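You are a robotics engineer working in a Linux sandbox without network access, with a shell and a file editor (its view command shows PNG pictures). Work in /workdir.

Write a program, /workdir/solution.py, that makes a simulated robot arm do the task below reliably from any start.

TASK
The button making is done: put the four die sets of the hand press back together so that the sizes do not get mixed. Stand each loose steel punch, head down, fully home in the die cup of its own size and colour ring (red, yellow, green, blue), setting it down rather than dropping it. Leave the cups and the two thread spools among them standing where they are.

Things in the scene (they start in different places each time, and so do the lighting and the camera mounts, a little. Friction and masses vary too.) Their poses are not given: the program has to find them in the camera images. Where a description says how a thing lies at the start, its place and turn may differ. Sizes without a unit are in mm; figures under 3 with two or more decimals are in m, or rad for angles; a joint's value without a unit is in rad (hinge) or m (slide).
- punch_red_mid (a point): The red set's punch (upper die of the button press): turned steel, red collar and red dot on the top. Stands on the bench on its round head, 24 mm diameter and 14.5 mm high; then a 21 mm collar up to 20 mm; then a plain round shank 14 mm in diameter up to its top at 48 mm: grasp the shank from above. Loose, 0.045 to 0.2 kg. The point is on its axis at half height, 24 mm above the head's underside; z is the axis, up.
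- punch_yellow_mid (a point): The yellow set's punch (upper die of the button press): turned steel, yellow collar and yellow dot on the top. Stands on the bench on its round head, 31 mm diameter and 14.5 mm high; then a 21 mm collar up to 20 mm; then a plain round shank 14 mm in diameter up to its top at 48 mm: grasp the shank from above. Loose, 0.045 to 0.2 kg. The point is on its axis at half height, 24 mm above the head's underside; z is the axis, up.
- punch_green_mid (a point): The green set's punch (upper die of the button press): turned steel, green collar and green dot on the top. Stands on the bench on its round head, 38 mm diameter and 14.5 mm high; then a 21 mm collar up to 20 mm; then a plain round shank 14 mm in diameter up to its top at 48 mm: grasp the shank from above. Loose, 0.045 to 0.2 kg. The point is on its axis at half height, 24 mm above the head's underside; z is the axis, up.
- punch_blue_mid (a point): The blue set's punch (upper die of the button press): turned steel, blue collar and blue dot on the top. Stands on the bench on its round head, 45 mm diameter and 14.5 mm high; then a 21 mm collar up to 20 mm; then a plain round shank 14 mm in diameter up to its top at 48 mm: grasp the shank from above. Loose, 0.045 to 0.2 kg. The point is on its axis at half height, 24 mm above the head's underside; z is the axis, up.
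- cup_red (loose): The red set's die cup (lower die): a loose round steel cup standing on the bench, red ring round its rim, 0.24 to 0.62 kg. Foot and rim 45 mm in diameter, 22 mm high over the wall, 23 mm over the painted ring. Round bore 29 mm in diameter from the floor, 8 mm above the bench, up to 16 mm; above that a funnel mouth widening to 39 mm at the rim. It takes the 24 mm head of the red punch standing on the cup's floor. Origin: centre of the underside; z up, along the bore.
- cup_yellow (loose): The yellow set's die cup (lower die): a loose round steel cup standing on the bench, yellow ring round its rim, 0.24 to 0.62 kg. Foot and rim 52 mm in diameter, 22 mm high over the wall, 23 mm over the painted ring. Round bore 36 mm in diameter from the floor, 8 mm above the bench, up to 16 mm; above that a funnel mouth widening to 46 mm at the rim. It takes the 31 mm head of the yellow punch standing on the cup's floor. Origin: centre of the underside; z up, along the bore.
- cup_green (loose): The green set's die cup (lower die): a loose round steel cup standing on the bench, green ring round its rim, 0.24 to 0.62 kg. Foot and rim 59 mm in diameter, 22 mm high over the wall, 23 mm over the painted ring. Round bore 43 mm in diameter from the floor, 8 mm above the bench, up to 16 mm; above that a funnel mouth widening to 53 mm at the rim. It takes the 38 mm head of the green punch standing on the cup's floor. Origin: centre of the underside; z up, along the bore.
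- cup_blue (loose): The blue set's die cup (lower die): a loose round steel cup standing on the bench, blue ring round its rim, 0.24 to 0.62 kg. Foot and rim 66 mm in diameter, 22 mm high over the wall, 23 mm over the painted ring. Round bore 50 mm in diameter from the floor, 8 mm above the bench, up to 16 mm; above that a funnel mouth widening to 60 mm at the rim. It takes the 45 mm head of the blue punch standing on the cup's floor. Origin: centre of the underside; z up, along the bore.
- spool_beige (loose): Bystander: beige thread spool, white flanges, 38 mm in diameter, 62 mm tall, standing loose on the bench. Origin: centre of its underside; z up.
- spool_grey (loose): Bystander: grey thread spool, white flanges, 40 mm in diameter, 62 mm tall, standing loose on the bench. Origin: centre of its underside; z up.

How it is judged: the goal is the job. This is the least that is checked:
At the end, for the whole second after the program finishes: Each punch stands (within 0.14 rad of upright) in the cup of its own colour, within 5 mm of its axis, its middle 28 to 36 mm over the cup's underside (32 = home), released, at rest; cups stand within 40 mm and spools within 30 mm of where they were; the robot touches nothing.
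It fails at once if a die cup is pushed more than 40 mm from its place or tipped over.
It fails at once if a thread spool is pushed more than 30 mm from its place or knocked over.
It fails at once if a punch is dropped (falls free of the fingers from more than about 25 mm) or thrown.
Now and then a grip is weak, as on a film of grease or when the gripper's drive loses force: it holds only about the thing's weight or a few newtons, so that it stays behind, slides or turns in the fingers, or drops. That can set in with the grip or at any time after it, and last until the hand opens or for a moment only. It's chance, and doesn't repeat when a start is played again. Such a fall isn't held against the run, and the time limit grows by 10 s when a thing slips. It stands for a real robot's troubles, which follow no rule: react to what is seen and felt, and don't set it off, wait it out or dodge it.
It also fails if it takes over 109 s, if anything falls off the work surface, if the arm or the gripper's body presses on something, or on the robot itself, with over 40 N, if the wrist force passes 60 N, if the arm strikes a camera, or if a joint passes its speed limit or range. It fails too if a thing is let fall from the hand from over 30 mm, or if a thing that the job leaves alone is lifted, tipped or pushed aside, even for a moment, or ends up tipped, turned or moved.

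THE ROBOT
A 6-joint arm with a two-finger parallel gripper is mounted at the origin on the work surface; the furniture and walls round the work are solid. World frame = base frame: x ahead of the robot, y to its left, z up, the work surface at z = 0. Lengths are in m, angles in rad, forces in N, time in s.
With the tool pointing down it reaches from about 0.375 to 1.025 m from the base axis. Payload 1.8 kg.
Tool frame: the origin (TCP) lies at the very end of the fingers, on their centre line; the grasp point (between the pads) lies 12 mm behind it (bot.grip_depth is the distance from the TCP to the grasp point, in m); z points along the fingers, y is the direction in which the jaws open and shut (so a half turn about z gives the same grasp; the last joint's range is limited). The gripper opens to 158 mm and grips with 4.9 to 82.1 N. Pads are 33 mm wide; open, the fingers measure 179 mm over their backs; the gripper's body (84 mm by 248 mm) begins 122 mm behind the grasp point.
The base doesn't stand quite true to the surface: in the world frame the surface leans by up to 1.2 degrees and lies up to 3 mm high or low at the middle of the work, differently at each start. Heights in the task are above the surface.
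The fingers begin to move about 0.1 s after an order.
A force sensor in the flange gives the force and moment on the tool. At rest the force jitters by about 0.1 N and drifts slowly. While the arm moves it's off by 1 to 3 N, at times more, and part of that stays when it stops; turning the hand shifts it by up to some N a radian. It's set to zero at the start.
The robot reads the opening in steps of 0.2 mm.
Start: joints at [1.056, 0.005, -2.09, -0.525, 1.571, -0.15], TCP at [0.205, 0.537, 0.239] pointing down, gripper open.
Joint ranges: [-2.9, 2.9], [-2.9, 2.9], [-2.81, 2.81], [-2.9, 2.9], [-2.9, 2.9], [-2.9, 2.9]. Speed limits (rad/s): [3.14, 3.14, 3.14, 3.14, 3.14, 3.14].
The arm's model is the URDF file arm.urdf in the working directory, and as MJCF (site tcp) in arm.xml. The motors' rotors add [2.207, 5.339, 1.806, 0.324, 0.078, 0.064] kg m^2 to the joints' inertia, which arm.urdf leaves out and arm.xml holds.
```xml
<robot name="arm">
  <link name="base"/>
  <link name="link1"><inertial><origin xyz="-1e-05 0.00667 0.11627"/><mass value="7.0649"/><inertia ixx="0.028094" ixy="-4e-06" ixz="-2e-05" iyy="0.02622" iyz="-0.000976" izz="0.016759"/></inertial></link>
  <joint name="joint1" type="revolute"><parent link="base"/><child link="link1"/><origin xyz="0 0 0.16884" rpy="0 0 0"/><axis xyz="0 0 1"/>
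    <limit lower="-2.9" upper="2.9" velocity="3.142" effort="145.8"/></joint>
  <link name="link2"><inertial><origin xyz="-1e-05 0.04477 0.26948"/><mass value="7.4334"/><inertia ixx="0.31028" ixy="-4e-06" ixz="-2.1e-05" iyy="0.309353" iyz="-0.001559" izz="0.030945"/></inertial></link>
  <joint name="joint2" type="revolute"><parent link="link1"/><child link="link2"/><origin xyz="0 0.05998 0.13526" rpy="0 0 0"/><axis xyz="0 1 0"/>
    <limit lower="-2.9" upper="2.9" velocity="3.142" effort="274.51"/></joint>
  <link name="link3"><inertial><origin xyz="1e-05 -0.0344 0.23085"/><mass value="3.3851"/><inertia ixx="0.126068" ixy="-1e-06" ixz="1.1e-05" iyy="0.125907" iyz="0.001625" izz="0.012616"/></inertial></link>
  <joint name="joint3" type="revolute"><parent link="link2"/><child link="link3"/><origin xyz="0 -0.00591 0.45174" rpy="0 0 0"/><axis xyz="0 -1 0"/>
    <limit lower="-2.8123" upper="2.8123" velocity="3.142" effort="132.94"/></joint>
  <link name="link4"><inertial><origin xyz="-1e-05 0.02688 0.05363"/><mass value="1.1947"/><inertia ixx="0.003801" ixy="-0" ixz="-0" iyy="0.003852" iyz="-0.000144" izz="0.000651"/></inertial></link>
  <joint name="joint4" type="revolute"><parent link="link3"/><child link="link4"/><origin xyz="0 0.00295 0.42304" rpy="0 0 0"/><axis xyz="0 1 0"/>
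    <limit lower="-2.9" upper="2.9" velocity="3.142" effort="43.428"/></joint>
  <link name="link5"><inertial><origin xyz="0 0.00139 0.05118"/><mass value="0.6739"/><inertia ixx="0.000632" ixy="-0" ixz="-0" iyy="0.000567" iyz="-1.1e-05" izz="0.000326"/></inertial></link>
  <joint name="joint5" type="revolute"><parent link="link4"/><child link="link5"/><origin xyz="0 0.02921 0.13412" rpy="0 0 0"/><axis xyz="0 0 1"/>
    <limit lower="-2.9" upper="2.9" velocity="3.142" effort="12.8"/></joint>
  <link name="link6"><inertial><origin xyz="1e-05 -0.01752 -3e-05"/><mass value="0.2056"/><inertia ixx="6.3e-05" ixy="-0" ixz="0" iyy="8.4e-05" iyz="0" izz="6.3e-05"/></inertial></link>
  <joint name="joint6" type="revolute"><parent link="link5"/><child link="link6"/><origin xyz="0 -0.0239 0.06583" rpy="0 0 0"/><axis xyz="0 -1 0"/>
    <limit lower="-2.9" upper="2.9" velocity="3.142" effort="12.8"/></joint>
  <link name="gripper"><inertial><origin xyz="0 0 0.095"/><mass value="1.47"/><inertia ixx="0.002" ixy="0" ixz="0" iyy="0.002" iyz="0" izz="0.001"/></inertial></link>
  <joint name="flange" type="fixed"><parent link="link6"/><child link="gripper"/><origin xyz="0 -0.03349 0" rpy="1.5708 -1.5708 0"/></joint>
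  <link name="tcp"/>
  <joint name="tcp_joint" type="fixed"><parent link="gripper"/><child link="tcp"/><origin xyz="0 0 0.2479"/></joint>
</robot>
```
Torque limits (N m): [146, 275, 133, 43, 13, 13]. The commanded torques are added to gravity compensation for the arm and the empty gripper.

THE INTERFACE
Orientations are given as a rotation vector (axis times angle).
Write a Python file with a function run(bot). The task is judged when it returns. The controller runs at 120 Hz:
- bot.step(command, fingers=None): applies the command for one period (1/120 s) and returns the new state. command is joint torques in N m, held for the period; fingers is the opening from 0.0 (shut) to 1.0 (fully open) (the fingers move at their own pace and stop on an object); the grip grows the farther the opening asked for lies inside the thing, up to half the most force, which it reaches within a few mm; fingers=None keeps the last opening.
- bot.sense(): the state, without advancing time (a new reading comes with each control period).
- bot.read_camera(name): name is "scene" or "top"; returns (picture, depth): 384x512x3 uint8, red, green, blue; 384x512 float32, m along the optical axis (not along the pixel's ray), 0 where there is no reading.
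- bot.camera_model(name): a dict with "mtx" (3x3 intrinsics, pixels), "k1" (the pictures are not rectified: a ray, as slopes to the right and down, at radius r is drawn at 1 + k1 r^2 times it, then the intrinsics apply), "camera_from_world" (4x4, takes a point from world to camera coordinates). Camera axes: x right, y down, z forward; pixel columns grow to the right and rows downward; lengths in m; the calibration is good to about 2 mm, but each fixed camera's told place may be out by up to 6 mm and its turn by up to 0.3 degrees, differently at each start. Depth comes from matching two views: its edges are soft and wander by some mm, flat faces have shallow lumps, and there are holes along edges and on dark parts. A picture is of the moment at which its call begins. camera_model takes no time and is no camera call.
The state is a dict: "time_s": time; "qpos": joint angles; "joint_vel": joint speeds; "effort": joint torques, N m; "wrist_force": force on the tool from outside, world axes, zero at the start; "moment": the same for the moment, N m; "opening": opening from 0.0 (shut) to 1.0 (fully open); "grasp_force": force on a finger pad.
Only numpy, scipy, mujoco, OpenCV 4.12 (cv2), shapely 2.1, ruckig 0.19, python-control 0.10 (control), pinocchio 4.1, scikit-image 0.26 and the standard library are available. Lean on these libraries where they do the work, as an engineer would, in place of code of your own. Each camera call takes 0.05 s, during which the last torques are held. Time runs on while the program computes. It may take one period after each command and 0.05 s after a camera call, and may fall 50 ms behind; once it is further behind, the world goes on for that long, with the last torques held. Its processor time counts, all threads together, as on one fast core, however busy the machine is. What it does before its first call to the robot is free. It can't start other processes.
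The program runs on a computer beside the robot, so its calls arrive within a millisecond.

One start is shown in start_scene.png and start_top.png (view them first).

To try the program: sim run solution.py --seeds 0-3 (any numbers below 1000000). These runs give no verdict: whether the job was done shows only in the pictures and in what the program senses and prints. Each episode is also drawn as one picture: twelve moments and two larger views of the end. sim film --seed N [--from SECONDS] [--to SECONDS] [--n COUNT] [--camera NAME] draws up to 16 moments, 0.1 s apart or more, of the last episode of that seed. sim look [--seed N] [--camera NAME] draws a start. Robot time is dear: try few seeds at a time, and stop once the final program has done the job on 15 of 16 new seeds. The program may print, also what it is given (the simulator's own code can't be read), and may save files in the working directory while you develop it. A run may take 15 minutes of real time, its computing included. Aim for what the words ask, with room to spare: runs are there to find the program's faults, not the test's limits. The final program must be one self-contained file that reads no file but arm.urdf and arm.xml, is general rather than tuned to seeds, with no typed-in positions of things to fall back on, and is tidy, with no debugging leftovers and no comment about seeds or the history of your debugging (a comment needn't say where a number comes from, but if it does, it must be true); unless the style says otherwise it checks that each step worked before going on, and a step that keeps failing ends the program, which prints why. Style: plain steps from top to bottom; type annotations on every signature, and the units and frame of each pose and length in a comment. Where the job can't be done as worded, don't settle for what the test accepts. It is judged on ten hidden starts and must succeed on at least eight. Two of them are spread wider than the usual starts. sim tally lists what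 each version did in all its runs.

View /workdir/start_scene.png

View /workdir/start_top.png

```bash
cd /workdir; ls -la; cat arm.xml; sim --help; nproc
```

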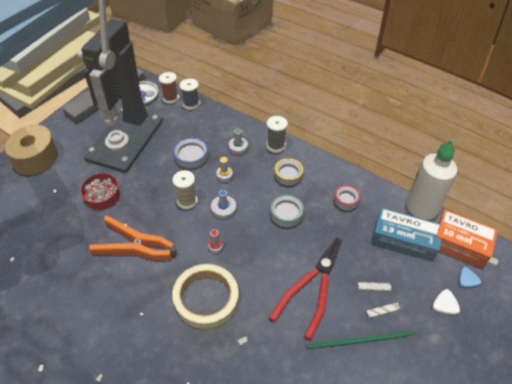

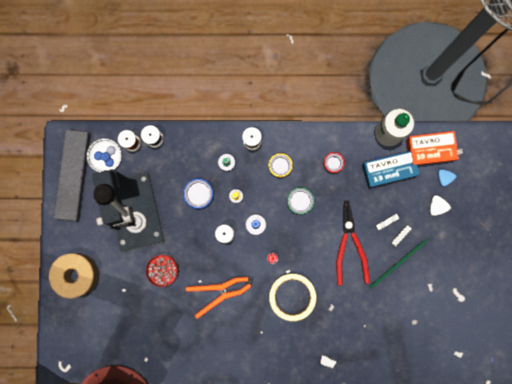

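```text
total 592
drwxr-xr-x  3 agent agent   4096 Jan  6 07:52 .
drwxr-xr-x 23 root  root    4096 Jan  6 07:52 ..
-rw-r--r--  1 agent agent   3046 Jan  1  1970 arm.urdf
-rw-r--r--  1 agent agent   2087 Jan  1  1970 arm.xml
drwxr-xr-x  2 agent agent   4096 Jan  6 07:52 pics
-rw-r--r--  1 agent agent 302280 Jan  1  1970 start_scene.png
-rw-r--r--  1 agent agent 279892 Jan  1  1970 start_top.png
<mujoco model="arm">
  <compiler angle="radian" eulerseq="XYZ"/>
  <worldbody>
    <body name="link1" pos="0 0 0.16884" euler="0 0 0">
      <joint name="joint1" axis="0 0 1" range="-2.9 2.9" armature="2.21"/>
      <inertial pos="-1e-05 0.00667 0.11627" mass="7.0649" fullinertia="0.028094 0.02622 0.016759 -4e-06 -2e-05 -0.000976"/>
      <body name="link2" pos="0 0.05998 0.13526" euler="0 0 0">
        <joint name="joint2" axis="0 1 0" range="-2.9 2.9" armature="5.34"/>
        <inertial pos="-1e-05 0.04477 0.26948" mass="7.4334" fullinertia="0.31028 0.309353 0.030945 -4e-06 -2.1e-05 -0.001559"/>
        <body name="link3" pos="0 -0.00591 0.45174" euler="0 0 0">
          <joint name="joint3" axis="0 -1 0" range="-2.8123 2.8123" armature="1.81"/>
          <inertial pos="1e-05 -0.0344 0.23085" mass="3.3851" fullinertia="0.126068 0.125907 0.012616 -1e-06 1.1e-05 0.001625"/>
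          <body name="link4" pos="0 0.00295 0.42304" euler="0 0 0">
            <joint name="joint4" axis="0 1 0" range="-2.9 2.9" armature="0.324"/>
            <inertial pos="-1e-05 0.02688 0.05363" mass="1.1947" fullinertia="0.003801 0.003852 0.000651 -0 -0 -0.000144"/>
            <body name="link5" pos="0 0.02921 0.13412" euler="0 0 0">
              <joint name="joint5" axis="0 0 1" range="-2.9 2.9" armature="0.0776"/>
              <inertial pos="0 0.00139 0.05118" mass="0.6739" fullinertia="0.000632 0.000567 0.000326 -0 -0 -1.1e-05"/>
              <body name="link6" pos="0 -0.0239 0.06583" euler="0 0 0">
                <joint name="joint6" axis="0 -1 0" range="-2.9 2.9" armature="0.0645"/>
                <inertial pos="1e-05 -0.01752 -3e-05" mass="0.2056" fullinertia="6.3e-05 8.4e-05 6.3e-05 -0 0 0"/>
                <body name="gripper" pos="0 -0.03349 0" euler="1.5708 -1.5708 0">
                  <inertial pos="0 0 0.095" mass="1.47" diaginertia="0.002 0.002 0.001"/>
                  <site name="tcp" pos="0 0 0.2479"/>
                </body>
              </body>
            </body>
          </body>
        </body>
      </body>
    </body>
  </worldbody>
</mujoco>usage: sim [-h] {run,look,film,tally} ...

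positional arguments:
  {run,look,film,tally}

options:
  -h, --help            show this help message and exit
4
```

```bash
cd /workdir; sim run --help; sim look --help; sim film --help; sim tally; ls pics; python3 -c "
import cv2
for n in ['scene','top']:
    im=cv2.imread(f'start_{n}.png'); print(im.shape)
    cv2.imwrite(f'/tmp/{n}.png',cv2.resize(im[100:300,140:400],None,fx=4,fy=4,interpolation=cv2.INTER_CUBIC))
"
```

View /tmp/top.png

View /tmp/scene.png

```text
usage: sim run [-h] [--seeds SEEDS] [--film] program

positional arguments:
  program

options:
  -h, --help     show this help message and exit
  --seeds SEEDS
  --film
usage: sim look [-h] [--seed SEED] [--camera CAMERA]

options:
  -h, --help       show this help message and exit
  --seed SEED
  --camera CAMERA
usage: sim film [-h] [--seed SEED] [--from START] [--to STOP] [--n N]
                [--camera CAMERA]

options:
  -h, --help       show this help message and exit
  --seed SEED
  --from START
  --to STOP
  --n N
  --camera CAMERA
no runs yet
(384, 512, 3)
(384, 512, 3)
```

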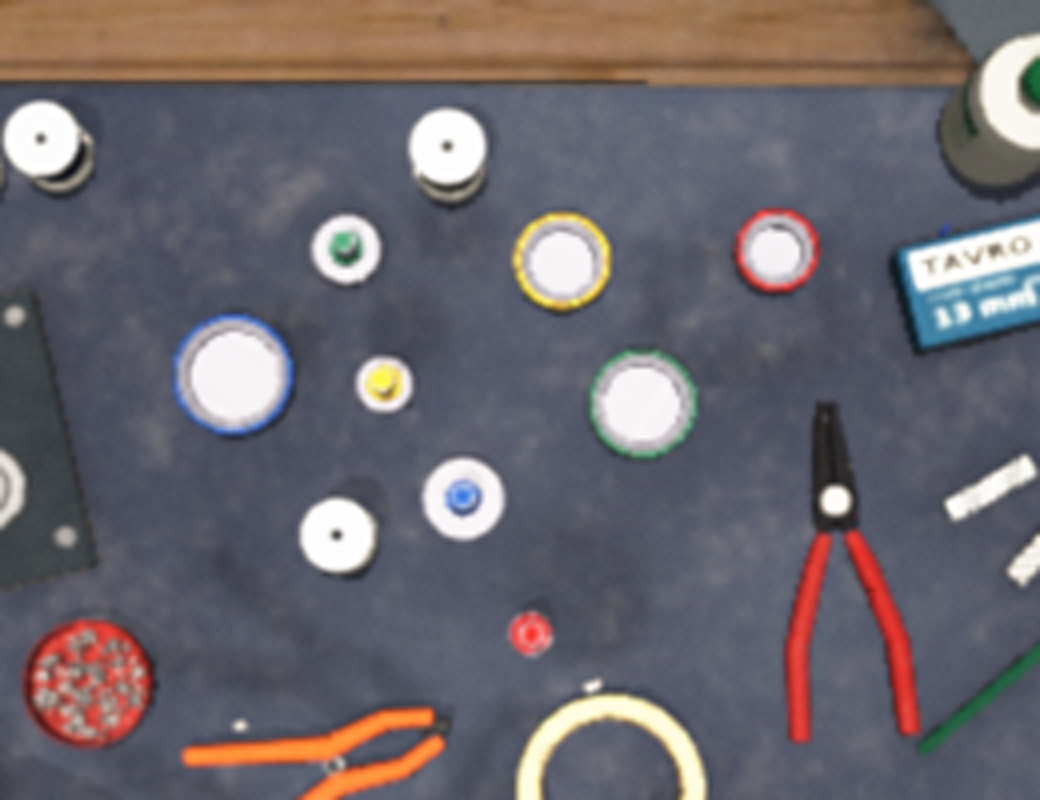

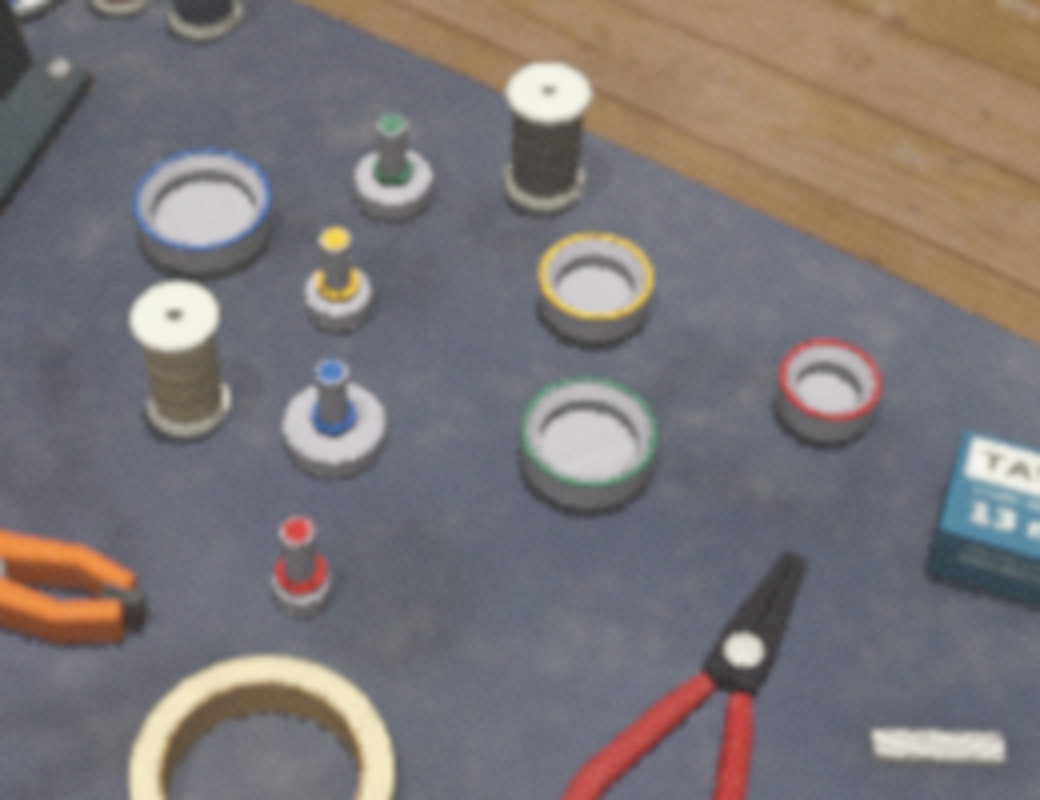

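```bash
cd /workdir; mkdir -p data; cat > capture.py <<'E'
import numpy as np, pickle, time, os
def run(bot):
    s=bot.sense(); q0=np.array(s['qpos'])
    out={'state':s,'grip_depth':bot.grip_depth}
    for n in ('top','scene'):
        out[n+'_model']=bot.camera_model(n); out[n]=[]
    for k in range(3):
        for n in ('top','scene'):
            out[n].append(bot.read_camera(n))
    print(s, bot.sense()['qpos'], [a for a in dir(bot) if not a.startswith('_')])
    pickle.dump(out,open('data/c_%d.pkl'%int(time.time()*1000),'wb'))
E
time sim run capture.py --seeds 0-5; ls -la data pics
```

```text
seed 0: ran (1.6 s)
  peaks (forces smoothed over 0.04 s; joint_speed as a share of its limit): {'wrist_N': 2.83, 'joint_speed': 0.02}
  printed:
    {'time_s': 0.0, 'qpos': array([ 1.05549705,  0.01070453, -2.10127632, -0.51876537,  1.57087844,
           -0.15050705]), 'joint_vel': array([ 7.15774235e-04, -4.14031945e-04, -1.44538695e-03, -6.01033511e-04,
           -1.19072844e-03, -4.70682936e-05]), 'effort': array([-3.71510645e-02, -2.38426333e+01,  2.46041590e+01, -4.85993290e+00,
           -1.59205695e-02,  3.01870996e-03]), 'wrist_force': array([0., 0., 0.]), 'moment': array([-4.56221050e-05, -6.41917592e-04,  3.88302627e-04]), 'grasp_force': 0.0, 'opening': 1.0003040283759819} [ 1.05553145  0.0101586  -2.10028238 -0.51951711  1.57088514 -0.15050928] ['MotionError', 'camera_model', 'grip_depth', 'read_camera', 'sense', 'step']
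seed 1: ran (1.6 s)
  peaks (forces smoothed over 0.04 s; joint_speed as a share of its limit): {'wrist_N': 2.84, 'joint_speed': 0.02}
  printed:
    {'time_s': 0.0, 'qpos': array([ 1.05565281,  0.0105863 , -2.10138435, -0.51873421,  1.57095428,
           -0.15049714]), 'joint_vel': array([-2.68483329e-04,  2.80267602e-04, -1.23598039e-03, -6.47731542e-05,
            1.54915575e-03,  1.19640979e-03]), 'effort': array([-4.54115217e-01, -2.32354729e+01,  2.48640096e+01, -4.89223803e+00,
           -2.45614309e-02,  6.78997260e-03]), 'wrist_force': array([0., 0., 0.]), 'moment': array([0.00744019, 0.00495984, 0.00280355]), 'grasp_force': 0.0, 'opening': 1.0003040283759819} [ 1.05568785  0.01003794 -2.1003878  -0.51948106  1.57096545 -0.15050052] ['MotionError', 'camera_model', 'grip_depth', 'read_camera', 'sense', 'step']
seed 2: ran (1.6 s)
  peaks (forces smoothed over 0.04 s; joint_speed as a share of its limit): {'wrist_N': 2.82, 'joint_speed': 0.02}
  printed:
    {'time_s': 0.0, 'qpos': array([ 1.05546802,  0.01073531, -2.10125448, -0.51877389,  1.570857  ,
           -0.15049574]), 'joint_vel': array([-0.00044628, -0.00060886,  0.00088623,  0.00050662,  0.00085902,
           -0.00109482]), 'effort': array([ 6.31897159e-02, -2.39999188e+01,  2.45433466e+01, -4.85230918e+00,
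           -1.10645266e-02, -5.19264370e-03]), 'wrist_force': array([0., 0., 0.]), 'moment': array([-0.00011422,  0.0010809 ,  0.0008151 ]), 'grasp_force': 0.0, 'opening': 1.0003040283759819} [ 1.05549248  0.01018601 -2.1002492  -0.51952388  1.57086547 -0.15049995] ['MotionError', 'camera_model', 'grip_depth', 'read_camera', 'sense', 'step']
seed 3: ran (1.6 s)
  peaks (forces smoothed over 0.04 s; joint_speed as a share of its limit): {'wrist_N': 2.83, 'joint_speed': 0.02}
  printed:
    {'time_s': 0.0, 'qpos': array([ 1.05529405,  0.01073937, -2.10124962, -0.51877966,  1.57068696,
           -0.15050131]), 'joint_vel': array([-0.00068087,  0.00074059,  0.00013616,  0.00078959, -0.00028546,
           -0.00075967]), 'effort': array([ 5.20506428e-01, -2.40352082e+01,  2.45179572e+01, -4.83879505e+00,
            3.01908284e-02, -7.25253799e-04]), 'wrist_force': array([0., 0., 0.]), 'moment': array([-0.00585725,  0.00091741,  0.00446513]), 'grasp_force': 0.0, 'opening': 1.0003040283759819} [ 1.05532698  0.01018955 -2.10024369 -0.51953254  1.5706831  -0.15049914] ['MotionError', 'camera_model', 'grip_depth', 'read_camera', 'sense', 'step']
seed 4: ran (1.6 s)
  peaks (forces smoothed over 0.04 s; joint_speed as a share of its limit): {'wrist_N': 2.85, 'joint_speed': 0.02}
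  printed:
    {'time_s': 0.0, 'qpos': array([ 1.0556032 ,  0.01058794, -2.10138197, -0.51873078,  1.57090231,
           -0.15049958]), 'joint_vel': array([-0.00015173,  0.00036629, -0.00042414, -0.00064209, -0.00066185,
            0.00029184]), 'effort': array([-3.20182682e-01, -2.32559273e+01,  2.48543198e+01, -4.88897081e+00,
           -2.74071979e-02, -4.00697378e-03]), 'wrist_force': array([0., 0., 0.]), 'moment': array([ 0.00103903, -0.00194333,  0.00909384]), 'grasp_force': 0.0, 'opening': 1.0003040283759819} [ 1.05563962  0.010035   -2.10038649 -0.51948054  1.57090681 -0.15049567] ['MotionError', 'camera_model', 'grip_depth', 'read_camera', 'sense', 'step']
seed 5: ran (1.6 s)
  peaks (forces smoothed over 0.04 s; joint_speed as a share of its limit): {'wrist_N': 2.83, 'joint_speed': 0.02}
  printed:
    {'time_s': 0.0, 'qpos': array([ 1.055507  ,  0.0107384 , -2.10125027, -0.51878049,  1.57091144,
           -0.15050436]), 'joint_vel': array([ 3.90695714e-04,  1.53192524e-03, -7.13759941e-04, -1.27676152e-03,
            4.33840642e-04, -7.07273288e-05]), 'effort': array([-5.04369300e-02, -2.40518487e+01,  2.45213569e+01, -4.84493961e+00,
           -3.00269389e-02,  3.47134757e-03]), 'wrist_force': array([0., 0., 0.]), 'moment': array([-0.00875183, -0.00307812, -0.00074665]), 'grasp_force': 0.0, 'opening': 1.0003040283759819} [ 1.05554164  0.01018593 -2.1002459  -0.51952381  1.57091326 -0.15050071] ['MotionError', 'camera_model', 'grip_depth', 'read_camera', 'sense', 'step']
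6 run
data:
total 48416
drwxr-xr-x 2 agent agent    4096 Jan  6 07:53 .
drwxr-xr-x 4 agent agent    4096 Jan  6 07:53 ..
-rw-r--r-- 1 agent agent 8259430 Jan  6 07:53 c_1799222017053.pkl
-rw-r--r-- 1 agent agent 8259430 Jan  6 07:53 c_1799222017227.pkl
-rw-r--r-- 1 agent agent 8259430 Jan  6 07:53 c_1799222017254.pkl
-rw-r--r-- 1 agent agent 8259430 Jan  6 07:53 c_1799222017269.pkl
-rw-r--r-- 1 agent agent 8259430 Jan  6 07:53 c_1799222025096.pkl
-rw-r--r-- 1 agent agent 8259430 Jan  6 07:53 c_1799222025622.pkl

pics:
total 8
drwxr-xr-x 2 agent agent 4096 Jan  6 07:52 .
drwxr-xr-x 4 agent agent 4096 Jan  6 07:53 ..

real	0m19.136s
user	0m0.021s
sys	0m0.015s
```

```bash
cd /workdir; cat > /tmp/v.py <<'E'
import pickle,glob,cv2,numpy as np
np.set_printoptions(precision=4,suppress=True)
T=[];S=[]
for f in sorted(glob.glob('data/c_*.pkl')):
    d=pickle.load(open(f,'rb'))
    for n in ('top','scene'):
        m=d[n+'_model']; W=np.linalg.inv(m['camera_from_world']); print(n,np.array(m['mtx']).ravel()[[0,2,4,5]],m['k1'],W[:3,3],W[:3,2],W[:3,0])
    T.append(d['top'][0][0][...,::-1]);S.append(d['scene'][0][0][...,::-1])
print(d['grip_depth'], m.keys())
cv2.imwrite('/tmp/T.png',np.vstack([np.hstack(T[:3]),np.hstack(T[3:6]),np.hstack(S[:3]),np.hstack(S[3:6])]))
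E
python3 /tmp/v.py
```

View /tmp/T.png

```text
top [615.7754 253.3234 615.7754 200.5804] 0.028574976054190543 [ 0.3491 -0.3258  1.3826] [ 0.0786  0.0166 -0.9968] [-0.0294 -0.9994 -0.019 ]
scene [486.3832 244.3903 486.3832 183.5383] -0.19398839405709575 [-0.0046 -0.6683  0.6715] [ 0.5352  0.4075 -0.74  ] [ 0.5987 -0.8009 -0.0081]
top [615.7754 253.3234 615.7754 200.5804] 0.028574976054190543 [ 0.3419 -0.315   1.3741] [ 0.0808  0.0082 -0.9967] [-0.0124 -0.9999 -0.0093]
scene [486.3832 244.3903 486.3832 183.5383] -0.19398839405709575 [-0.006  -0.6511  0.6694] [ 0.5411  0.4215 -0.7277] [ 0.6368 -0.7705  0.0272]
top [615.7754 253.3234 615.7754 200.5804] 0.028574976054190543 [ 0.3684 -0.3036  1.3621] [ 0.0775  0.0096 -0.9969] [ 0.0027 -1.     -0.0094]
scene [486.3832 244.3903 486.3832 183.5383] -0.19398839405709575 [ 0.0027 -0.6661  0.6689] [ 0.5272  0.4127 -0.7428] [ 0.5869 -0.809  -0.0329]
top [615.7754 253.3234 615.7754 200.5804] 0.028574976054190543 [ 0.3902 -0.2976  1.356 ] [ 0.0367 -0.0077 -0.9993] [-0.0192 -0.9998  0.007 ]
scene [486.3832 244.3903 486.3832 183.5383] -0.19398839405709575 [ 0.0299 -0.6395  0.6802] [ 0.5286  0.4038 -0.7467] [ 0.5958 -0.8031 -0.0126]
top [615.7754 253.3234 615.7754 200.5804] 0.028574976054190543 [ 0.3858 -0.2961  1.3553] [ 0.0682 -0.0122 -0.9976] [-0.0328 -0.9994  0.01  ]
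scene [486.3832 244.3903 486.3832 183.5383] -0.19398839405709575 [ 0.0221 -0.634   0.7037] [ 0.5161  0.3762 -0.7695] [ 0.5876 -0.8091 -0.0014]
top [615.7754 253.3234 615.7754 200.5804] 0.028574976054190543 [ 0.3449 -0.3245  1.3805] [ 0.0855  0.0132 -0.9963] [-0.0199 -0.9997 -0.0149]
scene [486.3832 244.3903 486.3832 183.5383] -0.19398839405709575 [ 0.0096 -0.6424  0.6649] [ 0.5621  0.4143 -0.7159] [ 0.5735 -0.8188 -0.0236]
0.0115 dict_keys(['mtx', 'k1', 'camera_from_world'])
```

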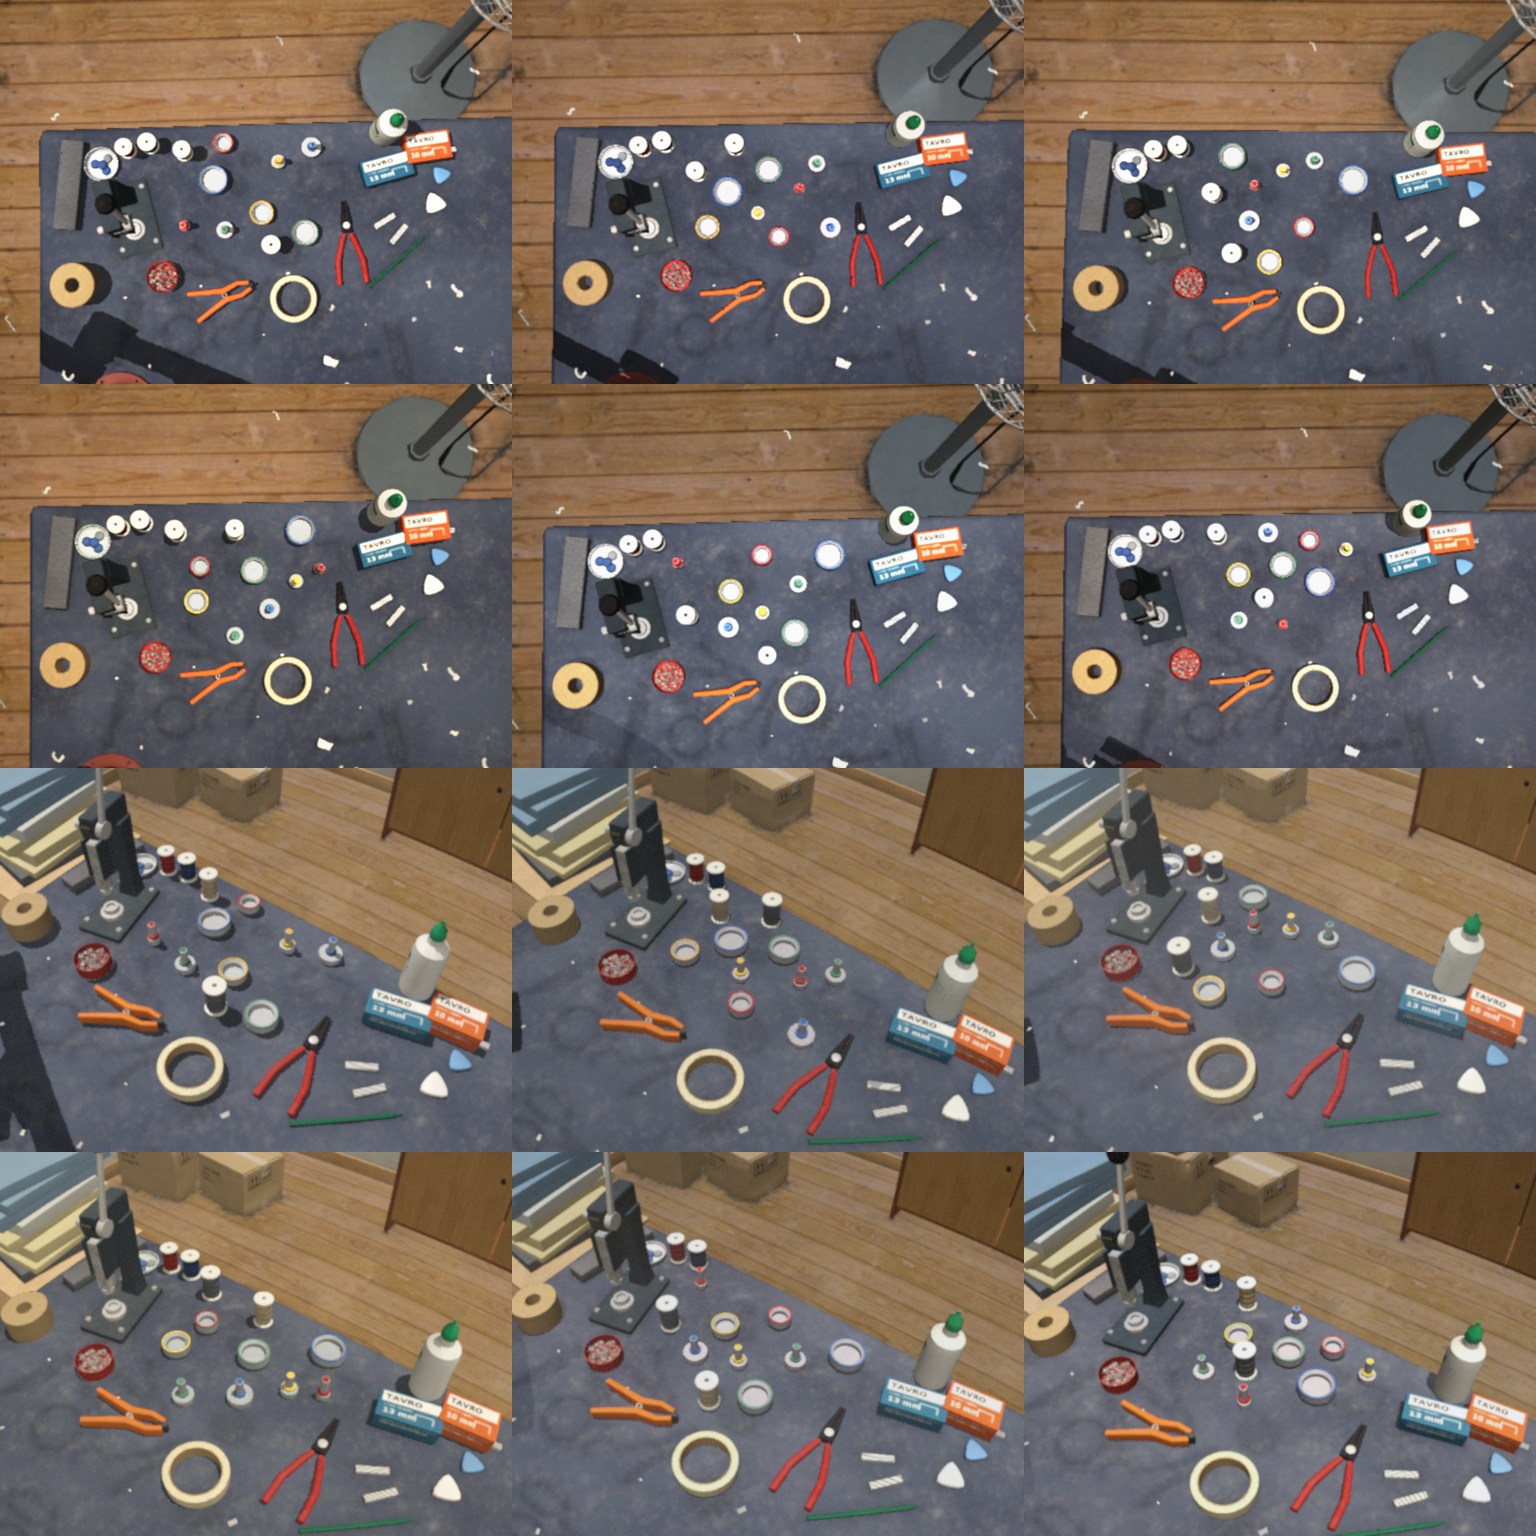

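```bash
cd /workdir; cat > /tmp/v.py <<'E'
import pickle,glob,cv2,numpy as np
import matplotlib; matplotlib.use('Agg'); import matplotlib.pyplot as plt
E
python3 /tmp/v.py; cat > /tmp/v.py <<'E'
import pickle,glob,cv2,numpy as np
np.set_printoptions(precision=4,suppress=True)
def cloud(m,D):
    K=np.array(m['mtx']);v,u=np.mgrid[:384,:512]
    d=np.stack([(u-K[0,2])/K[0,0],(v-K[1,2])/K[1,1]],-1);r=d.copy()
    for _ in range(10): r=d/(1+m['k1']*(r**2).sum(-1,keepdims=True))
    W=np.linalg.inv(m['camera_from_world'])
    return np.concatenate([r,np.ones((384,512,1))],-1)*D[...,None]@W[:3,:3].T+W[:3,3]
ims=[]
for i,f in enumerate(sorted(glob.glob('data/c_*.pkl'))):
    d=pickle.load(open(f,'rb'))
    for n in ('top','scene'):
        D=d[n][0][1];P=cloud(d[n+'_model'],D)
        ok=(D>0)&(abs(P[...,2])<.02)&(P[...,0]>.25)&(P[...,0]<.6)&(P[...,1]>-.6)&(P[...,1]<0)
        Q=P[ok]
        for t in (.01,.005,.004,.003):
            c=np.linalg.lstsq(np.c_[Q[:,:2]-[.5,-.3],np.ones(len(Q))],Q[:,2],rcond=None)[0]
            r=Q[:,2]-np.c_[Q[:,:2]-[.5,-.3],np.ones(len(Q))]@c; Q=Q[abs(r)<t]
        print(n,c,r.std(),'frame diff',np.std((D-d[n][1][1])[ok&(d[n][1][1]>0)]), np.std(d[n][0][0].astype(float)-d[n][1][0]))
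        H=P[...,2]-(P[...,:2]-[.5,-.3])@c[:2]-c[2]
        if i==0:
            im=cv2.applyColorMap(np.clip((H+.01)/.08*255,0,255).astype(np.uint8),cv2.COLORMAP_TURBO);im[D==0]=0
            ims.append(cv2.resize(im[60:330,40:480],None,fx=3,fy=3,interpolation=0))
        if i==0:
            for h in (.07,.1,.15,.2,.25,.3,.35,.4):
                for nm,yy in (('L',P[...,1]>-.3),('R',P[...,1]<-.3)):
                    Q=P[(D>0)&(H>h)&yy&(P[...,0]<.75)]
                    if len(Q):print('  ',h,nm,len(Q),Q.min(0),Q.max(0))
cv2.imwrite('/tmp/T.png',np.vstack(ims))
E
python3 /tmp/v.py; sim look --seed 0 --camera x
```

View /tmp/T.png

```text
top [-0.0011  0.0133  0.0103] 0.0021861745770803075 frame diff 0.0046198247 1.5727294096986764
   0.07 L 1390 [ 0.3835 -0.0808  0.0838] [0.4947 0.0424 0.3996]
   0.07 R 629 [ 0.5728 -0.6289  0.0763] [ 0.6325 -0.5662  0.1656]
   0.1 L 1326 [ 0.3835 -0.0808  0.1138] [0.4933 0.0311 0.3996]
   0.1 R 450 [ 0.5754 -0.6253  0.1063] [ 0.6224 -0.5709  0.1656]
   0.15 L 1190 [ 0.3845 -0.0808  0.165 ] [0.4866 0.0176 0.3996]
   0.15 R 41 [ 0.5923 -0.606   0.1564] [ 0.6067 -0.5917  0.1656]
   0.2 L 1029 [ 0.3858 -0.0808  0.214 ] [0.4866 0.0029 0.3996]
   0.25 L 430 [ 0.4038 -0.0808  0.2637] [ 0.4728 -0.0218  0.3996]
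   0.3 L 262 [ 0.4184 -0.0808  0.3161] [ 0.4488 -0.0476  0.3996]
   0.35 L 201 [ 0.4188 -0.0808  0.3642] [ 0.4427 -0.0526  0.3996]
scene [ 0.0025  0.0196 -0.0012] 0.0018452264472984315 frame diff 0.0030862927 2.4995715371969998
   0.07 L 3556 [ 0.3767 -0.0782  0.0742] [0.647  0.2934 0.2995]
   0.07 R 1202 [ 0.5634 -0.6222  0.063 ] [ 0.6742 -0.5678  0.1521]
   0.1 L 3233 [ 0.3767 -0.0782  0.1035] [0.614  0.2388 0.2995]
   0.1 R 777 [ 0.5654 -0.6213  0.0931] [ 0.6386 -0.5719  0.1521]
   0.15 L 2367 [ 0.3772 -0.0782  0.1535] [0.5501 0.1475 0.2995]
   0.15 R 44 [ 0.5827 -0.6025  0.1435] [ 0.6015 -0.5916  0.1521]
   0.2 L 1356 [ 0.3807 -0.0782  0.2032] [0.5033 0.0627 0.2995]
   0.25 L 153 [ 0.3975 -0.0741  0.253 ] [ 0.4507 -0.0042  0.2995]
top [0.0135 0.0034 0.0034] 0.0021911904343540622 frame diff 0.0047047944 1.571472771205513
scene [ 0.0198  0.0061 -0.0025] 0.0018344437998990986 frame diff 0.0031253677 2.4865460166529902
top [-0.0048  0.0104  0.0058] 0.002169985942350213 frame diff 0.004772619 1.562843220239652
scene [-0.0048  0.0153  0.009 ] 0.0018180561032508503 frame diff 0.0028304993 2.308957236176051
top [-0.0221  0.0023 -0.0049] 0.0021664655307272436 frame diff 0.004792984 1.5663707500605806
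scene [-0.0149  0.0038 -0.0026] 0.0017411408152372152 frame diff 0.0029966575 2.3532786216128563
top [-0.0188  0.0026  0.0012] 0.002170591472300639 frame diff 0.0047196383 1.5564330329343605
scene [-0.0155 -0.0045  0.0056] 0.0018401719118362198 frame diff 0.0029086706 2.3873638782216653
top [-0.0042  0.0199 -0.007 ] 0.002181312216268282 frame diff 0.0049115596 1.5711693651479646
scene [-0.0001  0.015   0.0008] 0.0017923571327563377 frame diff 0.0031310634 2.4334845860297434
refused: cameras: scene, top
```

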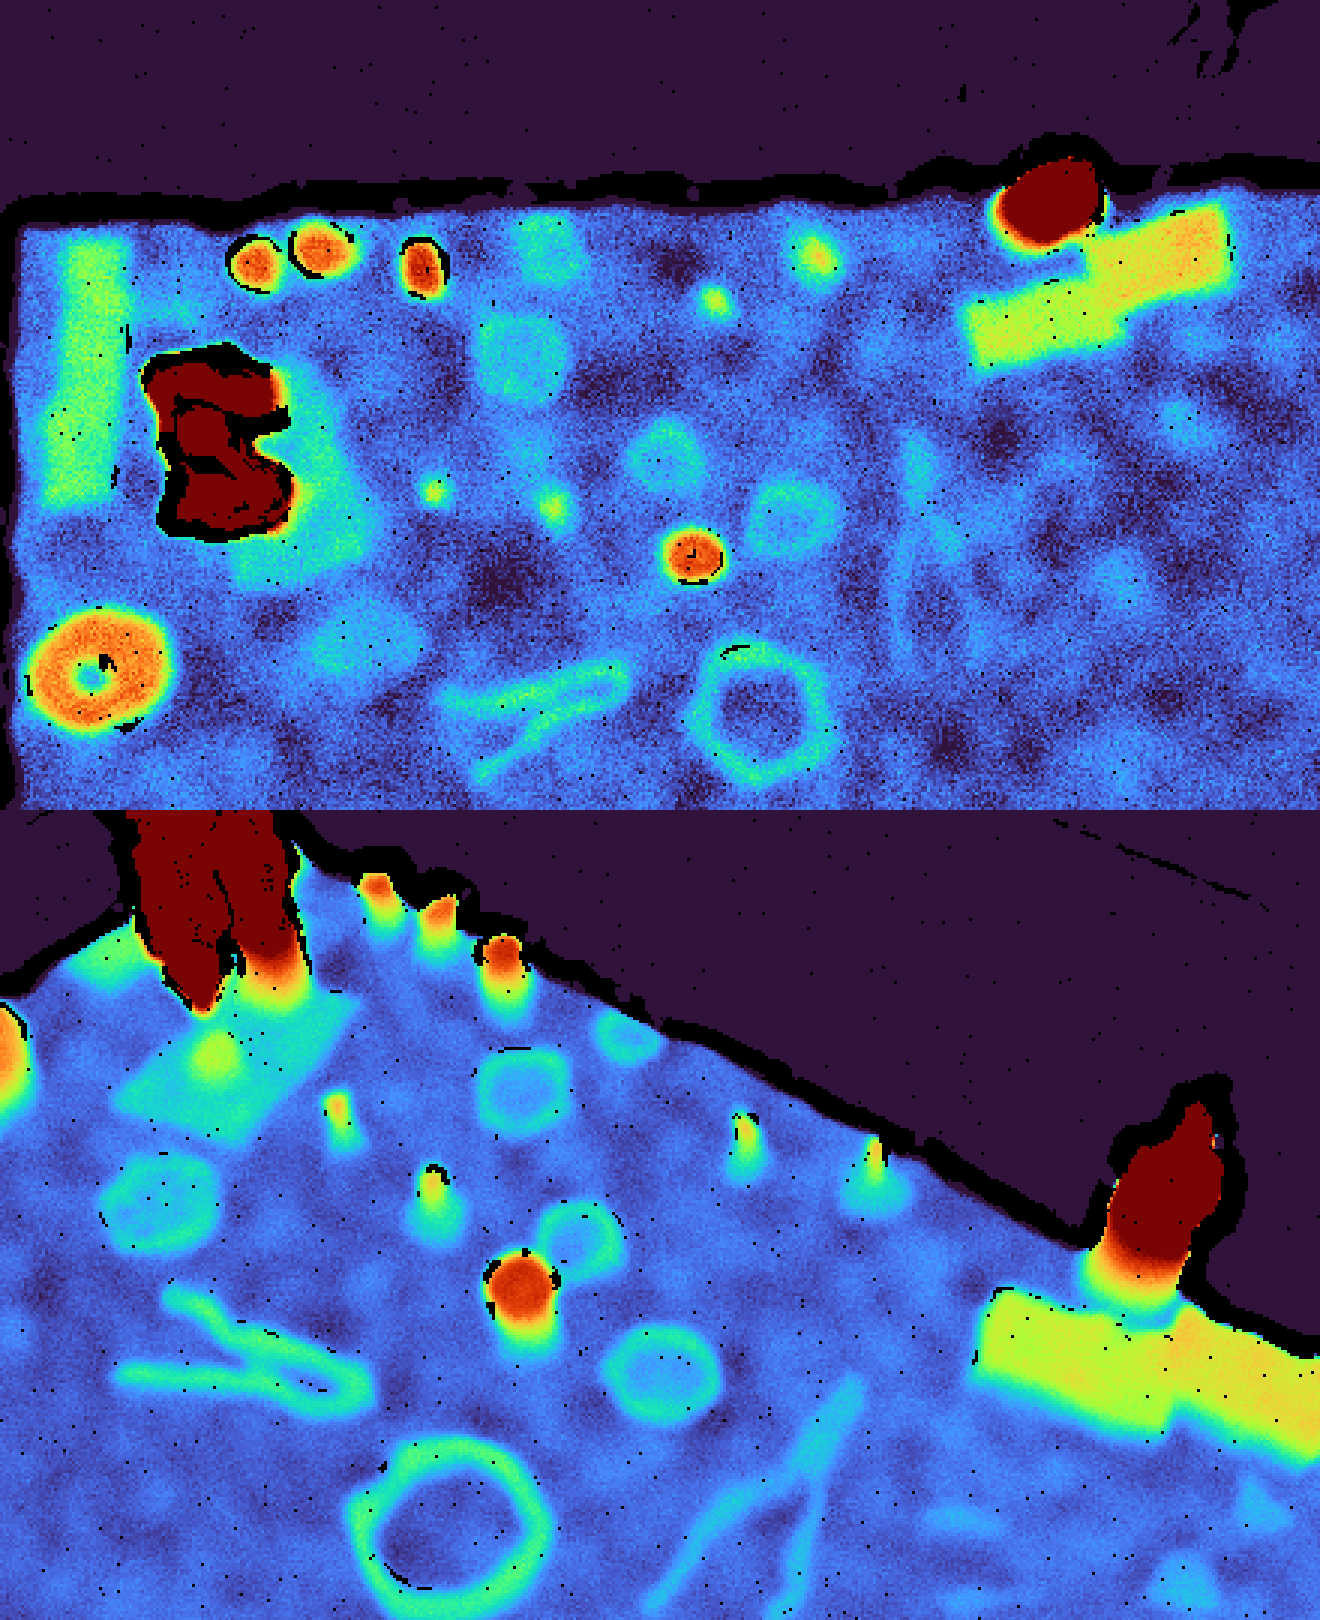

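```bash
cd /workdir; sim film --seed 0 --n 2; python3 -c "
import mujoco,numpy as np
np.set_printoptions(precision=4,suppress=True)
m=mujoco.MjModel.from_xml_path('arm.xml');d=mujoco.MjData(m)
for q in ([1.056, 0.005, -2.09, -0.525, 1.571, -0.15],[ 1.05549705,  0.01070453, -2.10127632, -0.51876537,  1.57087844,-0.15050705]):
    d.qpos[:]=q;mujoco.mj_forward(m,d);print(d.site_xpos,d.site_xmat.reshape(3,3),d.xpos,d.qfrc_bias)
M=np.zeros((6,6));mujoco.mj_fullM(m,M,d.qM);print(M)
"; ls pics
```

```text
picture: /workdir/pics/part_0_0.png
[[0.2049 0.5375 0.239 ]] [[ 0.3568  0.9342  0.0002]
 [ 0.9342 -0.3568  0.0008]
 [ 0.0008 -0.0001 -1.    ]] [[ 0.      0.      0.    ]
 [ 0.      0.      0.1688]
 [-0.0522  0.0295  0.3041]
 [-0.046   0.0286  0.7558]
 [ 0.1318  0.3488  0.5441]
 [ 0.1724  0.4799  0.5442]
 [ 0.2048  0.5372  0.5204]
 [ 0.2048  0.5373  0.4869]] [  0.     -24.763   24.512   -5.142    0.0005   0.    ]
[[0.2011 0.5302 0.2282]] [[ 0.3566  0.9342 -0.0111]
 [ 0.934  -0.3568 -0.0195]
 [-0.0222 -0.0034 -0.9997]] [[ 0.      0.      0.    ]
 [ 0.      0.      0.1688]
 [-0.0522  0.0296  0.3041]
 [-0.0447  0.0309  0.7558]
 [ 0.1314  0.3478  0.5379]
 [ 0.1721  0.4789  0.5349]
 [ 0.2043  0.5357  0.5095]
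 [ 0.2039  0.535   0.476 ]] [  0.     -24.8033  24.265   -5.088    0.0002  -0.    ]
part_0_0.png
Traceback (most recent call last):
  File "<string>", line 7, in <module>
    M=np.zeros((6,6));mujoco.mj_fullM(m,M,d.qM);print(M)
                      ~~~~~~~~~~~~~~~^^^^^^^^^^
TypeError: mj_fullM(): incompatible function arguments. The following argument types are supported:
    1. (m: mujoco._structs.MjModel, d: mujoco._structs.MjData, dst: typing.Annotated[numpy.typing.NDArray[numpy.float64], "[m, n]", "flags.writeable", "flags.c_contiguous"]) -> None

Invoked with: <mujoco._structs.MjModel object at 0x7fbedc145630>, array([[0., 0., 0., 0., 0., 0.],
       [0., 0., 0., 0., 0., 0.],
       [0., 0., 0., 0., 0., 0.],
       [0., 0., 0., 0., 0., 0.],
       [0., 0., 0., 0., 0., 0.],
       [0., 0., 0., 0., 0., 0.]]), array([ 3.5584,  7.9032, -0.2842,  3.3673, -0.9286, -0.0941,  0.4586,
       -0.3757,  0.2683,  0.021 ,  0.1145, -0.    ,  0.    , -0.    ,
        0.1306,  0.0656,  0.    , -0.    ,  0.    ,  0.    , -0.0011])
```

View /workdir/pics/part_0_0.png

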